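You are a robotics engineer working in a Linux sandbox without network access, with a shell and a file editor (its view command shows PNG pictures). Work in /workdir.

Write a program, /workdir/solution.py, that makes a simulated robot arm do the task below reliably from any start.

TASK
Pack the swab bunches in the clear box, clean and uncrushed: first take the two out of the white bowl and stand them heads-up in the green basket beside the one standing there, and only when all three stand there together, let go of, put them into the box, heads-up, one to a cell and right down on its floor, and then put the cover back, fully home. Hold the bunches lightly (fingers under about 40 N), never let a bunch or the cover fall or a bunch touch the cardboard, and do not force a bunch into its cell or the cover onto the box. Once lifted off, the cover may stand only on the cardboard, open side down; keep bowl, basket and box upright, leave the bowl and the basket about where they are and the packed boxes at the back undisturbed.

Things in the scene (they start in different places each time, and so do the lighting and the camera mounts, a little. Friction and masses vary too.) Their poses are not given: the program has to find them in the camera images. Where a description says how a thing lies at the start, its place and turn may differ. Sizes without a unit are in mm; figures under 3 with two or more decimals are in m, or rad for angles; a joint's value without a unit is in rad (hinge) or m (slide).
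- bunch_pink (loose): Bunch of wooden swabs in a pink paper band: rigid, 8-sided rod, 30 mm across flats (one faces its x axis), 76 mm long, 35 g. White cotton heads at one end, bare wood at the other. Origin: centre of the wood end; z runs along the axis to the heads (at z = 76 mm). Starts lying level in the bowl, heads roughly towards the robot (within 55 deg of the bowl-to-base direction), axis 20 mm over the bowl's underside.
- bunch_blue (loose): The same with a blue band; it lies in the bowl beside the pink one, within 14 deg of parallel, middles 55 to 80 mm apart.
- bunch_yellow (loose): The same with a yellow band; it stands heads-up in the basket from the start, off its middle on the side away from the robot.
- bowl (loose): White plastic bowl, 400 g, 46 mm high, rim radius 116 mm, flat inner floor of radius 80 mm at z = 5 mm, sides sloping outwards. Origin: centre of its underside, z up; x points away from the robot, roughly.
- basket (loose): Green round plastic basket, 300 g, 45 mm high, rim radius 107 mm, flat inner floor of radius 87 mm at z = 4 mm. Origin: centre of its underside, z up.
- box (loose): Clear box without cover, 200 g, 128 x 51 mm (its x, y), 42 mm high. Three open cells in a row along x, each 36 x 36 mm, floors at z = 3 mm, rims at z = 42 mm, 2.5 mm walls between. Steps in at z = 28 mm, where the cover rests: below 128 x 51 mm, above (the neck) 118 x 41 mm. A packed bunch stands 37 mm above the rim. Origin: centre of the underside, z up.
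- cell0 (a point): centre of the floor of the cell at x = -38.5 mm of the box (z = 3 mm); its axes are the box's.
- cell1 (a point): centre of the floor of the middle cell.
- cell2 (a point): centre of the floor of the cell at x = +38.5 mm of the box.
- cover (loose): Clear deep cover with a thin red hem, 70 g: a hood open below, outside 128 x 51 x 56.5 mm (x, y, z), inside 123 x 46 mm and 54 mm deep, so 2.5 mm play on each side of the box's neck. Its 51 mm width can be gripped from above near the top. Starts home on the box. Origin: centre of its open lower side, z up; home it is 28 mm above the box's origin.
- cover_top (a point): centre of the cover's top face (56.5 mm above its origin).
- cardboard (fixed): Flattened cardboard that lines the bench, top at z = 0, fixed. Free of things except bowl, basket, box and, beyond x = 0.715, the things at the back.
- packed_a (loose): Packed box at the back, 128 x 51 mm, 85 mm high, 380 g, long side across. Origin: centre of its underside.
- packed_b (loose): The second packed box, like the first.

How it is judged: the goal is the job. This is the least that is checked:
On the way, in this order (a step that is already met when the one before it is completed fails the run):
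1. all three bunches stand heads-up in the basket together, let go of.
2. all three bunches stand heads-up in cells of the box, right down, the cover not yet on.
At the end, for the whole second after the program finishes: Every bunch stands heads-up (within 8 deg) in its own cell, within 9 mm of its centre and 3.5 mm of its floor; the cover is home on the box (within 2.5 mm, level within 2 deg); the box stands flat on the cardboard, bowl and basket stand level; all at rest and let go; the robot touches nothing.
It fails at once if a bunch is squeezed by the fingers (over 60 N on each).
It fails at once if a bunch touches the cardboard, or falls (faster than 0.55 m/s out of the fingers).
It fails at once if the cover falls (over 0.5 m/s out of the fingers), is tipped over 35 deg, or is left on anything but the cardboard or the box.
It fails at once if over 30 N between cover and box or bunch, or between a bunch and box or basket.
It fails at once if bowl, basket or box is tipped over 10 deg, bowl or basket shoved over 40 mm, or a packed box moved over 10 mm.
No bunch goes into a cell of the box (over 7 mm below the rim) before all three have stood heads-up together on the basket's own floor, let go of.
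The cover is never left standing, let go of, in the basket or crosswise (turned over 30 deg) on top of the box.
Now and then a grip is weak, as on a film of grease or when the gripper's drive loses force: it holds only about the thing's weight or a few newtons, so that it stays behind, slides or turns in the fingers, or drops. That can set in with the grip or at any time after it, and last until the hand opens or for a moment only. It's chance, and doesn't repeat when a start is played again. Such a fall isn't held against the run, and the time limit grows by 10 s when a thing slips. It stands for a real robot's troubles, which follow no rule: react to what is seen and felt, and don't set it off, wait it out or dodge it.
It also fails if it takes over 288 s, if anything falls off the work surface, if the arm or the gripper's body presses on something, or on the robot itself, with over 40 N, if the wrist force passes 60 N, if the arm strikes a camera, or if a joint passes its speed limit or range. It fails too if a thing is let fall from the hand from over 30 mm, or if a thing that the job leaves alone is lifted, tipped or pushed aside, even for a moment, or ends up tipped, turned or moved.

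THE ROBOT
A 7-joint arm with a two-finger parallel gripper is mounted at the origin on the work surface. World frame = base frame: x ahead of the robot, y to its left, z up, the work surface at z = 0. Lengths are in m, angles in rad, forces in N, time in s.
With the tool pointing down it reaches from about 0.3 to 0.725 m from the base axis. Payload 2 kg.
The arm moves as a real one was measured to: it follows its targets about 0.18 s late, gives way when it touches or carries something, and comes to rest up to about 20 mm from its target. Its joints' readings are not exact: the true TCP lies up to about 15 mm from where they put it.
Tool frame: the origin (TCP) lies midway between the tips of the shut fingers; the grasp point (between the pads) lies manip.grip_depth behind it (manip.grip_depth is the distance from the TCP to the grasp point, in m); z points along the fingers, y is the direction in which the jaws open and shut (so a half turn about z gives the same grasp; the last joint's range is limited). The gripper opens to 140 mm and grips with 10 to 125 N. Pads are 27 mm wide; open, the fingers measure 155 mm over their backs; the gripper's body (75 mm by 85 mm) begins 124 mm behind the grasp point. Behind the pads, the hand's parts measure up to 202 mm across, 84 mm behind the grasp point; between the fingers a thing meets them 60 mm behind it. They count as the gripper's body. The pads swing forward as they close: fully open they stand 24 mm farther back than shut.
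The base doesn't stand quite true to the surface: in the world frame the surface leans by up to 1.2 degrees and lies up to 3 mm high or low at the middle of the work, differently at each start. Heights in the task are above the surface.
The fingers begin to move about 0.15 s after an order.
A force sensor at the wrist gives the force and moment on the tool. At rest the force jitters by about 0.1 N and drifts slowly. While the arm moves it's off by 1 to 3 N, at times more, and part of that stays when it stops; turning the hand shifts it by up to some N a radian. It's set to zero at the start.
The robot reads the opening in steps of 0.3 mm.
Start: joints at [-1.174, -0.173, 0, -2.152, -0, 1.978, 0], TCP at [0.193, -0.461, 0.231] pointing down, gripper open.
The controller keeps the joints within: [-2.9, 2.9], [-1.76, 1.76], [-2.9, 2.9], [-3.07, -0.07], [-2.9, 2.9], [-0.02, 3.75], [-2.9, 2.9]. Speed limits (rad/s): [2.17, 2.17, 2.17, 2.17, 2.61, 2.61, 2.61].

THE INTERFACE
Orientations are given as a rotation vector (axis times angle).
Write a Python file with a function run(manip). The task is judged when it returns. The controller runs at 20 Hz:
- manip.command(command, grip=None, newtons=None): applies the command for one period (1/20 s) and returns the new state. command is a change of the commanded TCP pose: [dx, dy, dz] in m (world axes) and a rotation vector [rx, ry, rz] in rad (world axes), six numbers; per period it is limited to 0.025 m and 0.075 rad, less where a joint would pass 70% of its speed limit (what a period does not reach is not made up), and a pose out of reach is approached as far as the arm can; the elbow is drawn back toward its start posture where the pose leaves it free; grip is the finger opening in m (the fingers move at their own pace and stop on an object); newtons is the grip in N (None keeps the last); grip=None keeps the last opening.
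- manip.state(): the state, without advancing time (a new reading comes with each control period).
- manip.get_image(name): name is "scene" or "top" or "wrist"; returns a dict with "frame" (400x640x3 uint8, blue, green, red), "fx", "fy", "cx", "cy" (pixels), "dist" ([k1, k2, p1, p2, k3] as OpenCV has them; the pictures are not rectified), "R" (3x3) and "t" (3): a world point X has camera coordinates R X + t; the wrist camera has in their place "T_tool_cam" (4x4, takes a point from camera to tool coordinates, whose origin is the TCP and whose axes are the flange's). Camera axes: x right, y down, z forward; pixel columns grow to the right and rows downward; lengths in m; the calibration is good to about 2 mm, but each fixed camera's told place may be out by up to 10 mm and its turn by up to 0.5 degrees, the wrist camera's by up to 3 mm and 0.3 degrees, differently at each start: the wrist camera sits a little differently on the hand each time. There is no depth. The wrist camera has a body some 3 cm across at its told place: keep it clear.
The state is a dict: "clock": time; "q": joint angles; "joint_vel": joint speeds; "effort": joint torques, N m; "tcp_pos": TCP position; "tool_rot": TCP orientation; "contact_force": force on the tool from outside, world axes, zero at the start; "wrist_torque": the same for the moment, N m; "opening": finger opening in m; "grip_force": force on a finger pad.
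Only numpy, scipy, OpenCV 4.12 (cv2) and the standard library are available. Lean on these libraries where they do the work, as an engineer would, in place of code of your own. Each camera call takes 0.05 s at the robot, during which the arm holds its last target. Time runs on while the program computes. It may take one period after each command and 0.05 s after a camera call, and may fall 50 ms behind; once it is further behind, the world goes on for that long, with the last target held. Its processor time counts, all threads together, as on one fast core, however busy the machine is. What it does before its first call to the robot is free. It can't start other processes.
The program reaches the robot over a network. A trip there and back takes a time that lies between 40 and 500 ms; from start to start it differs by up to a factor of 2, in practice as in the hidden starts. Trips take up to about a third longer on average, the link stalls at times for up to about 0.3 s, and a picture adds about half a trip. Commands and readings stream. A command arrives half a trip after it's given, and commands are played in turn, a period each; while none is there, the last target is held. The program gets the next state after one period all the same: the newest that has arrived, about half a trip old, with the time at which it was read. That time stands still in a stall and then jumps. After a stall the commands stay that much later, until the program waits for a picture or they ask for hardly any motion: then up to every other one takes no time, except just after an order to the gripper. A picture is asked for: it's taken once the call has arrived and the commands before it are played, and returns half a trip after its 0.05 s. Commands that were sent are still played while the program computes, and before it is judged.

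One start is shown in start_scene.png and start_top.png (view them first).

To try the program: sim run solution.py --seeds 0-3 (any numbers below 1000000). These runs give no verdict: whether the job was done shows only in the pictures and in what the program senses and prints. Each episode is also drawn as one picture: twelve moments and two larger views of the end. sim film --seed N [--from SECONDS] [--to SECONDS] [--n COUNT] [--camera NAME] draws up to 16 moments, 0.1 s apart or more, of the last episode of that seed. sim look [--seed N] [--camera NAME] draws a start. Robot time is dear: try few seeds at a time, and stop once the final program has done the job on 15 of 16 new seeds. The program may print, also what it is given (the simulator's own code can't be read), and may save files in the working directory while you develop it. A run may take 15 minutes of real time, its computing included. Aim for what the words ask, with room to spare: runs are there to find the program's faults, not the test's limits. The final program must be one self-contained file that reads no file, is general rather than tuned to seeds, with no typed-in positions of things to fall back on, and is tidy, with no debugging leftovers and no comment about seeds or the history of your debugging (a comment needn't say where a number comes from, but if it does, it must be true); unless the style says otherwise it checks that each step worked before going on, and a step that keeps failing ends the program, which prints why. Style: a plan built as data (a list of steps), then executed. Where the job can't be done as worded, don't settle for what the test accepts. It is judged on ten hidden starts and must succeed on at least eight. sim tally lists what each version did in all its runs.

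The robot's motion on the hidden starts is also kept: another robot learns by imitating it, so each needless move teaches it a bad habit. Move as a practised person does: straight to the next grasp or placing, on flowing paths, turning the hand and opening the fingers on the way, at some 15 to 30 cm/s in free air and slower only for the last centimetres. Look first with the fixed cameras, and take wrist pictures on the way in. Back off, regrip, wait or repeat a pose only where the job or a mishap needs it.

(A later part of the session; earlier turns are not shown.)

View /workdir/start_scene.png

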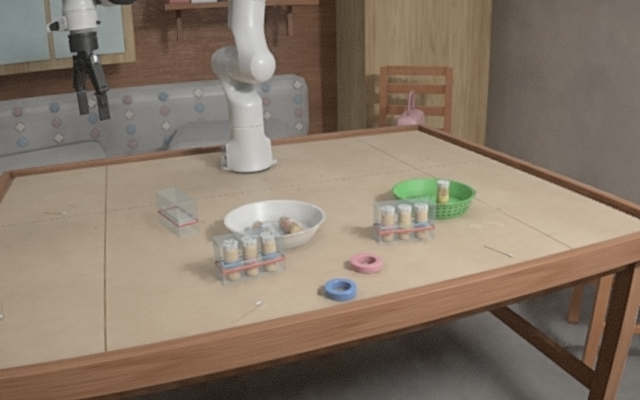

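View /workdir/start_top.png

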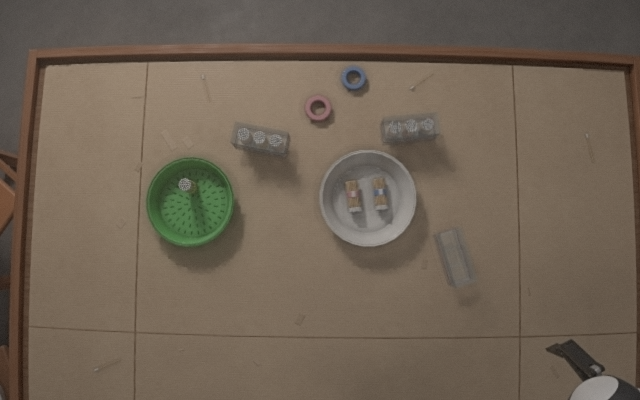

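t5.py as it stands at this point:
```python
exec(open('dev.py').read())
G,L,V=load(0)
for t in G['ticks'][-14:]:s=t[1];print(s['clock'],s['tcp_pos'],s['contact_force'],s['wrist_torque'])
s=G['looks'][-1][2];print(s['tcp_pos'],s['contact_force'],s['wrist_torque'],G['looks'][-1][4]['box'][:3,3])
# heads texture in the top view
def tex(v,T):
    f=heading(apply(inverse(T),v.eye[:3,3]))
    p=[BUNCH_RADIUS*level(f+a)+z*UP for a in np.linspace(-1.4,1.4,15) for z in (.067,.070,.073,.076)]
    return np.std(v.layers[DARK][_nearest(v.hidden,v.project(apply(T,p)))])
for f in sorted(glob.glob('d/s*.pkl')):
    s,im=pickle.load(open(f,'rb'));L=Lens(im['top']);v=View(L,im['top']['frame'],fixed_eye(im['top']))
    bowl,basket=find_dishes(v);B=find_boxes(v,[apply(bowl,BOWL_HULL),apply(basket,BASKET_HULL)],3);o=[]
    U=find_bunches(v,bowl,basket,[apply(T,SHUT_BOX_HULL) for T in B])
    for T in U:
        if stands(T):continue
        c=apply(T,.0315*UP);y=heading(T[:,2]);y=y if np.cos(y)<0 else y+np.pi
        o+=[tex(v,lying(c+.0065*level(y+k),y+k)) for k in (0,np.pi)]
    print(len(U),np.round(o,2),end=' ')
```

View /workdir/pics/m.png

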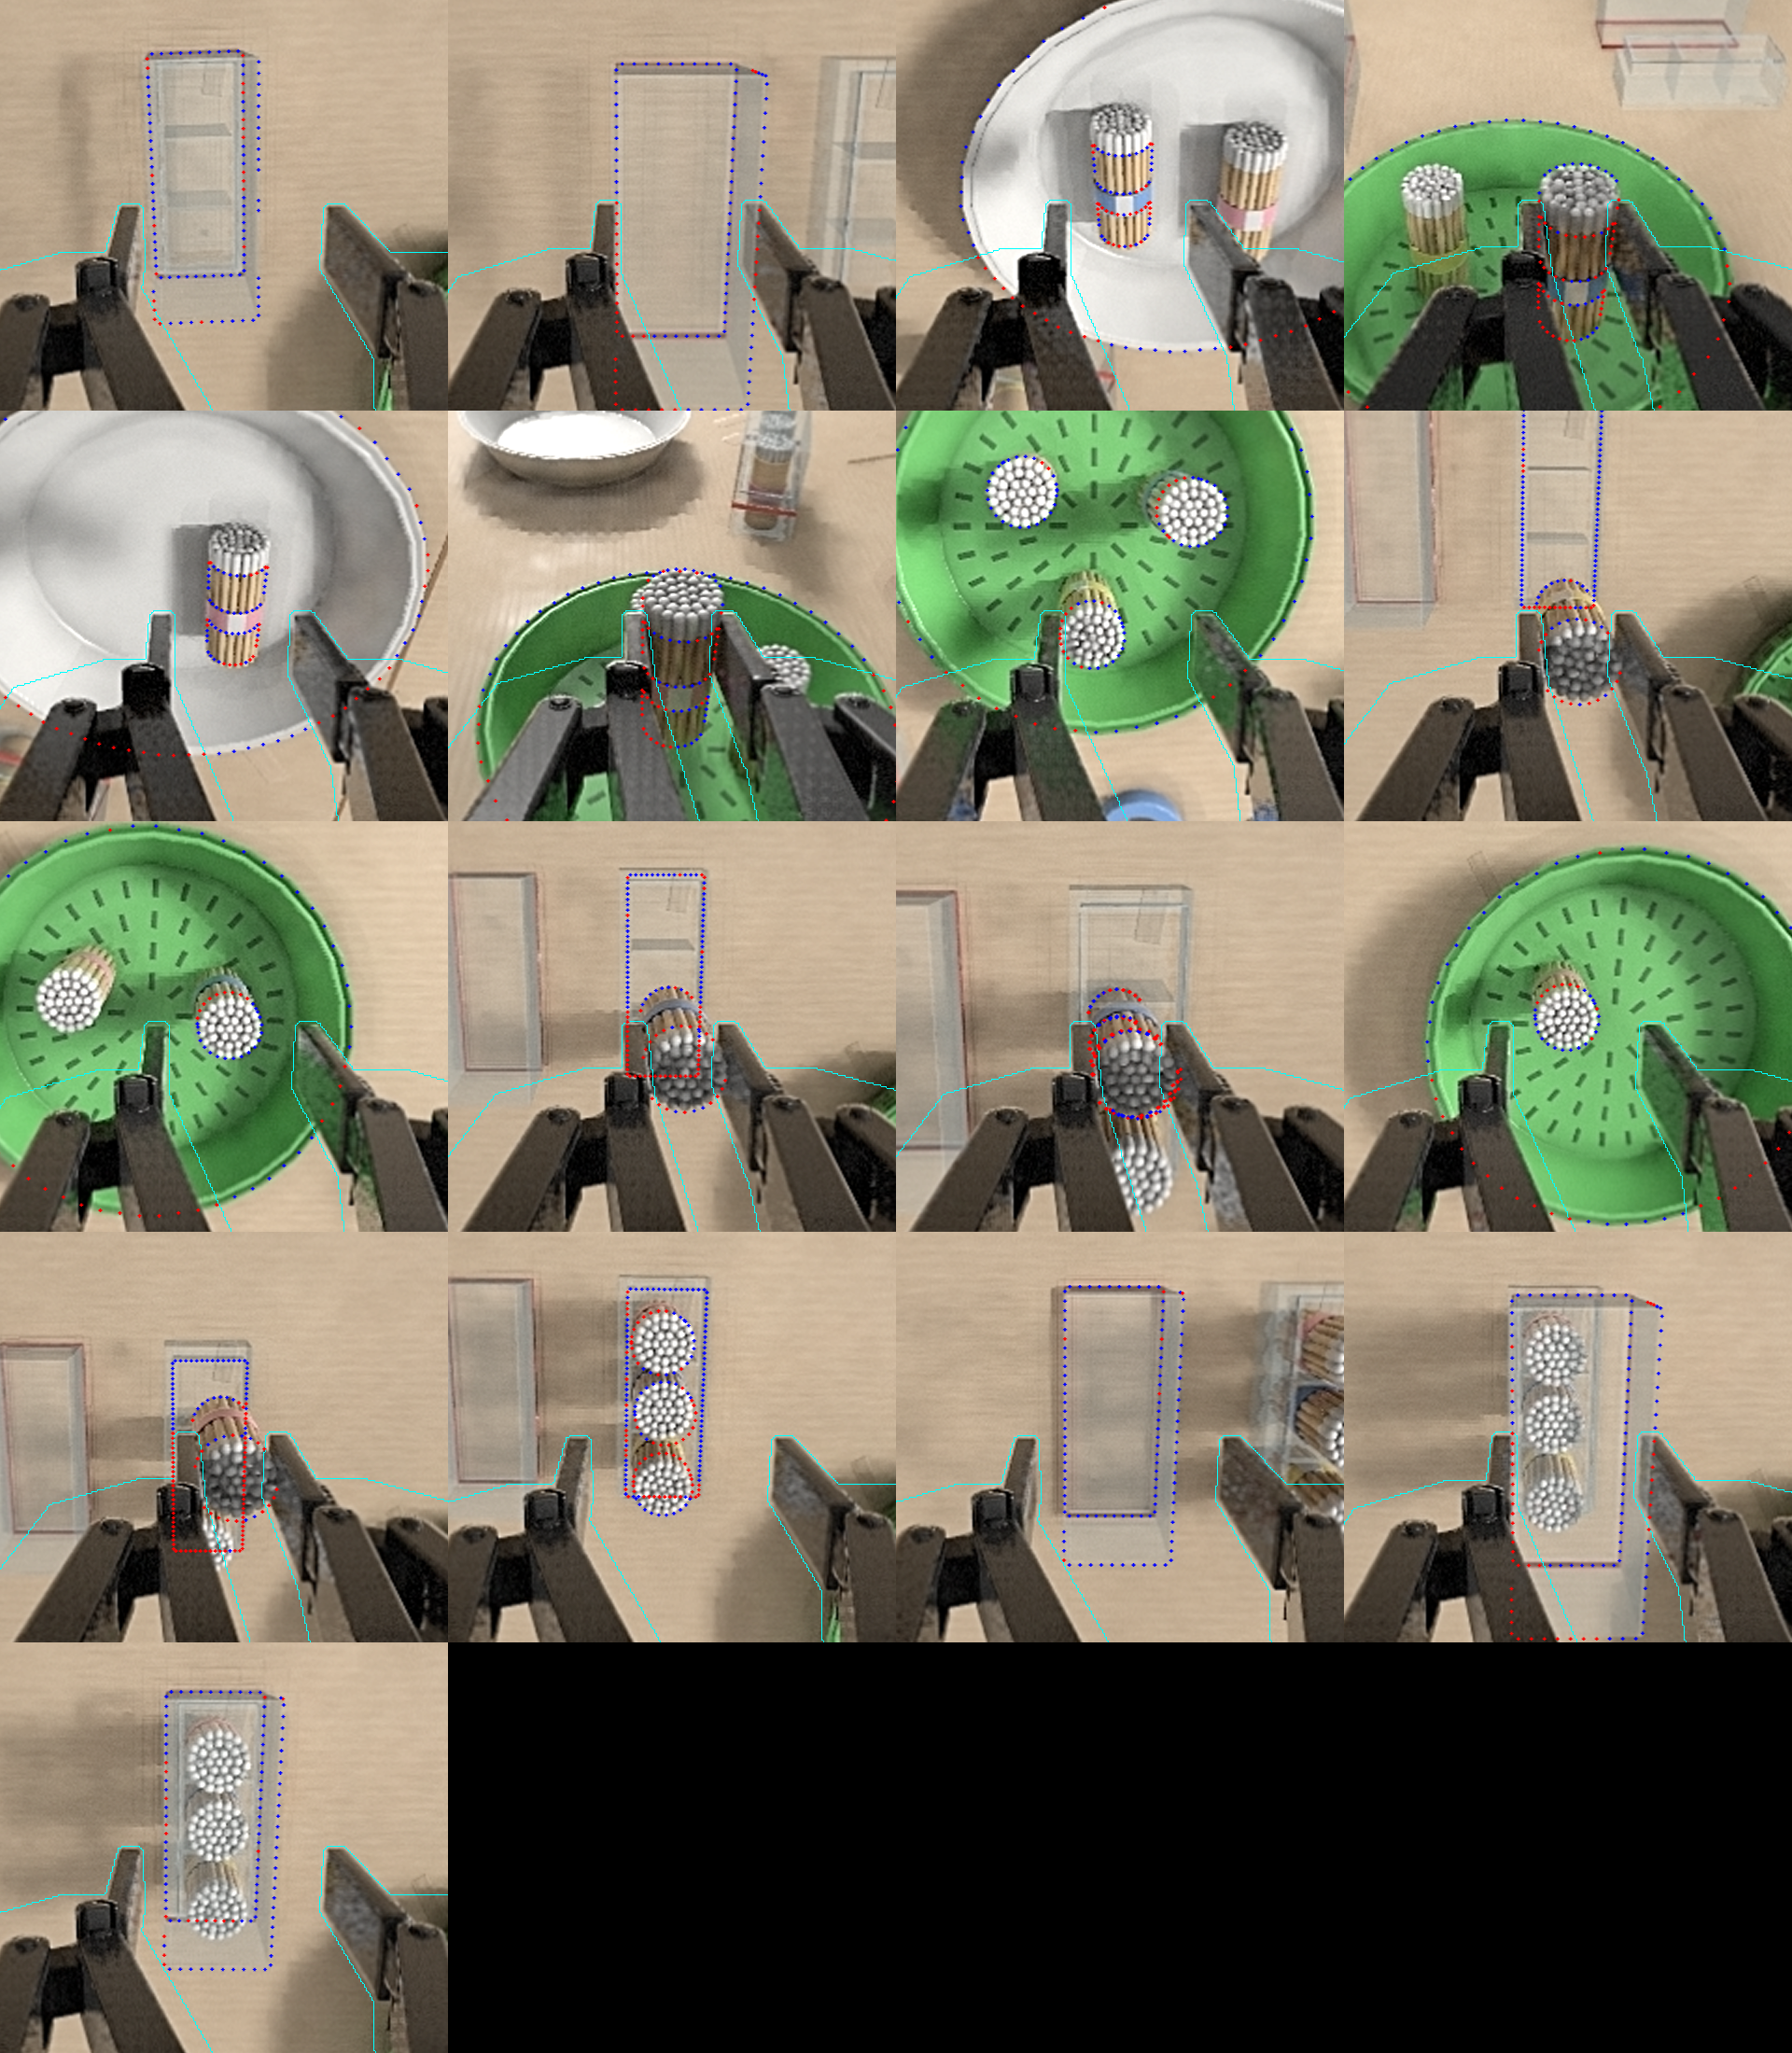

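```bash
cd /workdir; cat > t5.py <<'E'
exec(open('dev.py').read())
G,L,V=load(0)
for i,t in enumerate(G['ticks']):
    s=t[1]
    if 42.5<s['clock']<46:print(s['clock'],t[0][:3,3],s['tcp_pos'],s['contact_force'].round(1),round(s['opening'],4),round(s['grip_force'],1),t[2][:3],'LOOK' if i+1 in [l[3] for l in G['looks']] else '')
E
python3 t5.py
```

```text
42.5417 [ 0.4726 -0.2424  0.1323] [ 0.4753 -0.243   0.1433] [-3.  -1.4  0.1] 0.0295 13.6 [0.0003 0.0012 0.0037] 
42.5917 [ 0.4726 -0.2425  0.1291] [ 0.4741 -0.2424  0.1401] [-2.1 -1.1 -0.3] 0.0295 13.6 [0.0003 0.0012 0.0038] 
42.6417 [ 0.4726 -0.2425  0.1258] [ 0.4728 -0.2418  0.1371] [-2.1 -1.3 -0.4] 0.0295 13.6 [0.0003 0.0011 0.0038] 
42.6917 [ 0.4727 -0.2426  0.1226] [ 0.4717 -0.2414  0.1342] [-1.9 -0.1  0.3] 0.0295 13.6 [0.0003 0.0011 0.0038] 
42.7417 [ 0.4727 -0.2426  0.1193] [ 0.4713 -0.2413  0.1316] [-2.2 -1.1 -0.1] 0.0295 13.6 [0.0004 0.0011 0.0038] 
42.7917 [ 0.4727 -0.2427  0.1161] [ 0.4713 -0.2414  0.1289] [-1.9 -1.2 -0.2] 0.0295 13.6 [0.0004 0.001  0.0038] 
42.8417 [ 0.4727 -0.2427  0.113 ] [ 0.4715 -0.2415  0.126 ] [-1.4 -0.6  0.1] 0.0295 13.6 [0.0005 0.0008 0.0038] 
42.8917 [ 0.4727 -0.2427  0.1103] [ 0.4718 -0.2417  0.123 ] [-2.   0.1 -0.5] 0.0295 13.6 [0.0007 0.0007 0.0038] 
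42.9417 [ 0.4728 -0.2428  0.108 ] [ 0.4719 -0.2418  0.1198] [-2.7 -0.2 -0.9] 0.0295 13.6 [0.0008 0.0006 0.0038] 
42.9917 [ 0.4728 -0.2428  0.106 ] [ 0.472  -0.242   0.1166] [-1.9  0.2 -0.4] 0.0295 13.6 [0.0009 0.0006 0.0038] 
43.0417 [ 0.4728 -0.2428  0.1042] [ 0.472  -0.2421  0.1135] [-2.3 -0.1 -0.3] 0.0295 13.6 [0.0009 0.0005 0.0038] 
43.0917 [ 0.4728 -0.2429  0.1025] [ 0.4721 -0.2421  0.1109] [-2.1 -0.8 -0.2] 0.0295 13.6 [0.0009 0.0005 0.0038] 
43.1417 [ 0.4728 -0.2429  0.1007] [ 0.4721 -0.2422  0.1087] [-2.4 -0.3 -0.8] 0.0295 13.6 [0.001  0.0005 0.0038] 
43.1917 [ 0.4728 -0.2429  0.099 ] [ 0.4722 -0.2423  0.1068] [-2.1 -0.3 -0.1] 0.0295 13.6 [0.0011 0.0004 0.0038] 
43.2417 [ 0.4728 -0.2429  0.0972] [ 0.4724 -0.2425  0.1052] [-2.7 -0.6  0.1] 0.0295 13.6 [0.0011 0.0004 0.0038] 
43.2917 [ 0.4728 -0.243   0.0955] [ 0.4726 -0.2426  0.1035] [-2.4 -1.8  0.5] 0.0295 13.6 [0.0011 0.0003 0.0038] 
43.3417 [ 0.4728 -0.243   0.0937] [ 0.4728 -0.2427  0.1017] [-2.6 -0.8 -0. ] 0.0295 13.6 [0.0011 0.0003 0.0038] 
43.3917 [ 0.4729 -0.243   0.092 ] [ 0.4728 -0.2428  0.0999] [-2.1 -0.4 -0.9] 0.0295 13.6 [0.0011 0.0003 0.0038] 
43.4417 [ 0.4729 -0.2431  0.0902] [ 0.4728 -0.2429  0.098 ] [-2.3 -1.  -0.6] 0.0295 13.6 [0.001  0.0003 0.0038] 
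43.4917 [ 0.4729 -0.2431  0.0885] [ 0.4728 -0.2429  0.0961] [-2.1 -0.5 -0.2] 0.0295 13.6 [0.001  0.0004 0.0038] 
43.5417 [ 0.4729 -0.2431  0.0867] [ 0.4728 -0.2429  0.0943] [-2.4 -0.7 -0.6] 0.0295 13.6 [0.0011 0.0003 0.0038] 
43.5917 [ 0.4729 -0.2431  0.085 ] [ 0.4727 -0.2429  0.0925] [-2.2 -0.6 -0.9] 0.0295 13.6 [0.0011 0.0003 0.0038] 
43.6417 [ 0.4729 -0.2432  0.0832] [ 0.4727 -0.2429  0.0907] [-1.8 -1.2 -0. ] 0.0295 13.6 [0.0011 0.0003 0.0038] 
43.6917 [ 0.4729 -0.2432  0.0815] [ 0.4727 -0.243   0.0889] [-1.9 -1.   0.1] 0.0295 13.6 [0.0012 0.0003 0.0038] 
43.7417 [ 0.4729 -0.2432  0.0797] [ 0.4728 -0.243   0.0872] [-2.6 -0.6 -0.1] 0.0295 13.6 [0.0012 0.0003 0.0038] 
43.7917 [ 0.4729 -0.2432  0.078 ] [ 0.4728 -0.243   0.0855] [-2.4 -0.8  0.5] 0.0295 13.6 [0.0012 0.0003 0.0038] 
43.8417 [ 0.4729 -0.2433  0.0762] [ 0.4729 -0.2431  0.0837] [-2.8 -0.9  0. ] 0.0295 13.6 [0.0012 0.0003 0.0038] 
43.875 [ 0.473  -0.2433  0.0745] [ 0.4729 -0.2431  0.0826] [-1.8 -1.4  0. ] 0.0295 13.6 [0.0012 0.0003 0.0038] 
43.875 [ 0.473  -0.2433  0.0727] [ 0.4729 -0.2431  0.0826] [-1.8 -1.4  0. ] 0.0295 13.6 [0.0012 0.0003 0.0038] 
43.875 [ 0.473  -0.2434  0.071 ] [ 0.4729 -0.2431  0.0826] [-1.8 -1.4  0. ] 0.0295 13.6 [0.0012 0.0003 0.0038] 
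44.0417 [ 0.473  -0.2434  0.0692] [ 0.473  -0.2432  0.0769] [-2.2 -1.3  0.4] 0.0295 13.6 [0.0012 0.0002 0.0038] 
44.0917 [ 0.473  -0.2434  0.0675] [ 0.473  -0.2432  0.0753] [-2.1 -0.7 -0.7] 0.0295 13.6 [0.0012 0.0002 0.0038] 
44.1417 [ 0.473  -0.2434  0.0657] [ 0.473  -0.2432  0.0739] [-2.2 -0.1 -0.1] 0.0295 13.6 [0.0011 0.0002 0.0038] 
44.1917 [ 0.473  -0.2435  0.064 ] [ 0.4731 -0.2433  0.0728] [-1.5 -0.5 -0.3] 0.0295 13.6 [0.0011 0.0002 0.0038] 
44.2417 [ 0.473  -0.2435  0.0622] [ 0.4731 -0.2433  0.0716] [-1.6 -0.8 -0.1] 0.0295 13.6 [0.0011 0.0002 0.0038] 
44.2917 [ 0.473  -0.2435  0.0605] [ 0.4731 -0.2434  0.0704] [-2.1 -0.5 -0.2] 0.0295 13.6 [0.0011 0.0002 0.0038] 
44.3417 [ 0.4731 -0.2435  0.0587] [ 0.4731 -0.2434  0.069 ] [-3.2 -0.7 -0.8] 0.0295 13.6 [0.0011 0.0002 0.0038] 
44.3917 [ 0.4731 -0.2436  0.057 ] [ 0.4732 -0.2434  0.0676] [-2.9 -0.7 -0.6] 0.0295 13.6 [0.0011 0.0002 0.0038] 
44.4417 [ 0.4731 -0.2436  0.0552] [ 0.4732 -0.2435  0.066 ] [-2.8  0.9 -0.5] 0.0295 13.6 [0.0011 0.0002 0.0038] 
44.4917 [ 0.4731 -0.2436  0.0535] [ 0.4733 -0.2434  0.0644] [-1.8 -0.5 -0.4] 0.0295 13.6 [0.001  0.0002 0.0038] 
44.5417 [ 0.4731 -0.2436  0.0517] [ 0.4733 -0.2435  0.0626] [-1.9 -1.  -0.3] 0.0295 13.6 [0.001  0.0002 0.0038] 
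44.5917 [ 0.4731 -0.2437  0.05  ] [ 0.4733 -0.2435  0.0608] [-1.1 -1.2  0.6] 0.0295 13.6 [0.001  0.0002 0.0038] 
44.6417 [ 0.4731 -0.2437  0.0486] [ 0.4734 -0.2435  0.0591] [-1.7 -1.7 -0.3] 0.0295 13.6 [0.0009 0.0002 0.0038] 
44.6917 [ 0.4731 -0.2437  0.0478] [ 0.4734 -0.2435  0.0573] [-1.9 -1.  -0.4] 0.0295 13.6 [0.0009 0.0002 0.0038] 
44.7417 [ 0.4731 -0.2437  0.0475] [ 0.4735 -0.2436  0.0555] [-2.4 -1.  -1.1] 0.0295 13.6 [0.0008 0.0002 0.0038] 
44.7917 [ 0.4731 -0.2437  0.0475] [ 0.4737 -0.2437  0.054 ] [-2.1 -0.8  0.8] 0.0295 13.6 [0.0008 0.0002 0.0038] 
44.8417 [ 0.4731 -0.2437  0.0475] [ 0.474  -0.2436  0.0529] [-2.6 -0.2  0.8] 0.0295 13.6 [0.0008 0.0002 0.0038] 
44.8917 [ 0.4731 -0.2437  0.0475] [ 0.474  -0.2437  0.052 ] [-2.  -0.6  1.5] 0.0295 13.6 [0.0008 0.0002 0.0038] 
44.9417 [ 0.4731 -0.2437  0.0475] [ 0.474  -0.2436  0.0517] [-2.1 -0.6  0.9] 0.0295 13.6 [0.0008 0.0002 0.0038] 
44.9917 [ 0.4731 -0.2437  0.0475] [ 0.474  -0.2437  0.0517] [-2.1 -0.7  0.7] 0.0295 13.5 [0.0008 0.0002 0.0038] 
45.0417 [ 0.4731 -0.2437  0.0475] [ 0.4739 -0.2437  0.0516] [-2.  -0.6  0.7] 0.0295 13.5 [0.0008 0.0002 0.0038] 
45.0917 [ 0.4731 -0.2437  0.0475] [ 0.474  -0.2437  0.0517] [-2.2 -0.8  1.1] 0.0295 13.5 [0.0008 0.0002 0.0038] 
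45.1417 [ 0.4731 -0.2437  0.0475] [ 0.4739 -0.2437  0.0516] [-2.4 -0.9  1.2] 0.0295 13.6 [0.0008 0.0002 0.0038] 
45.1917 [ 0.4731 -0.2437  0.0475] [ 0.4739 -0.2437  0.0516] [-2.1 -1.1  1.2] 0.0295 13.6 [0.0008 0.0002 0.0038] LOOK
45.5917 [ 0.4731 -0.2437  0.0475] [ 0.4739 -0.2437  0.0516] [-2.1 -0.8  1.4] 0.0295 13.6 [0.0008 0.0002 0.0038] 
45.6417 [ 0.4731 -0.2437  0.0475] [ 0.4739 -0.2437  0.0516] [-2.3 -0.6  1.2] 0.0295 13.6 [0.0008 0.0002 0.0038] 
45.6917 [ 0.4731 -0.2437  0.0475] [ 0.4739 -0.2437  0.0516] [-2.4 -1.1  1.4] 0.0295 13.6 [0.0008 0.0002 0.0038] 
45.7417 [ 0.4731 -0.2437  0.0475] [ 0.4739 -0.2437  0.0516] [-2.4 -0.9  1.3] 0.0295 13.6 [0.0008 0.0002 0.0038] 
45.7917 [ 0.4731 -0.2437  0.0475] [ 0.4739 -0.2437  0.0516] [-2.2 -1.   0.5] 0.0334 0.0 [0.0008 0.0002 0.0038] 
45.8417 [ 0.4731 -0.2437  0.0475] [ 0.4736 -0.2436  0.0512] [-2.3 -1.1  0.3] 0.0457 0.0 [0.0008 0.0002 0.0038] 
45.8917 [ 0.4731 -0.2437  0.0476] [ 0.4732 -0.2434  0.0507] [-2.3 -1.3 -0.3] 0.05 0.0 [0.0007 0.0002 0.0029] 
45.9417 [ 0.4731 -0.2437  0.0483] [ 0.4729 -0.2433  0.0502] [-2.1 -0.8 -0.6] 0.05 0.0 [0.0007 0.0001 0.0023] 
45.9917 [ 0.4731 -0.2437  0.05  ] [ 0.4728 -0.2433  0.0498] [-2.4 -0.8 -0.2] 0.05 0.0 [0.0008 0.     0.002 ]
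```

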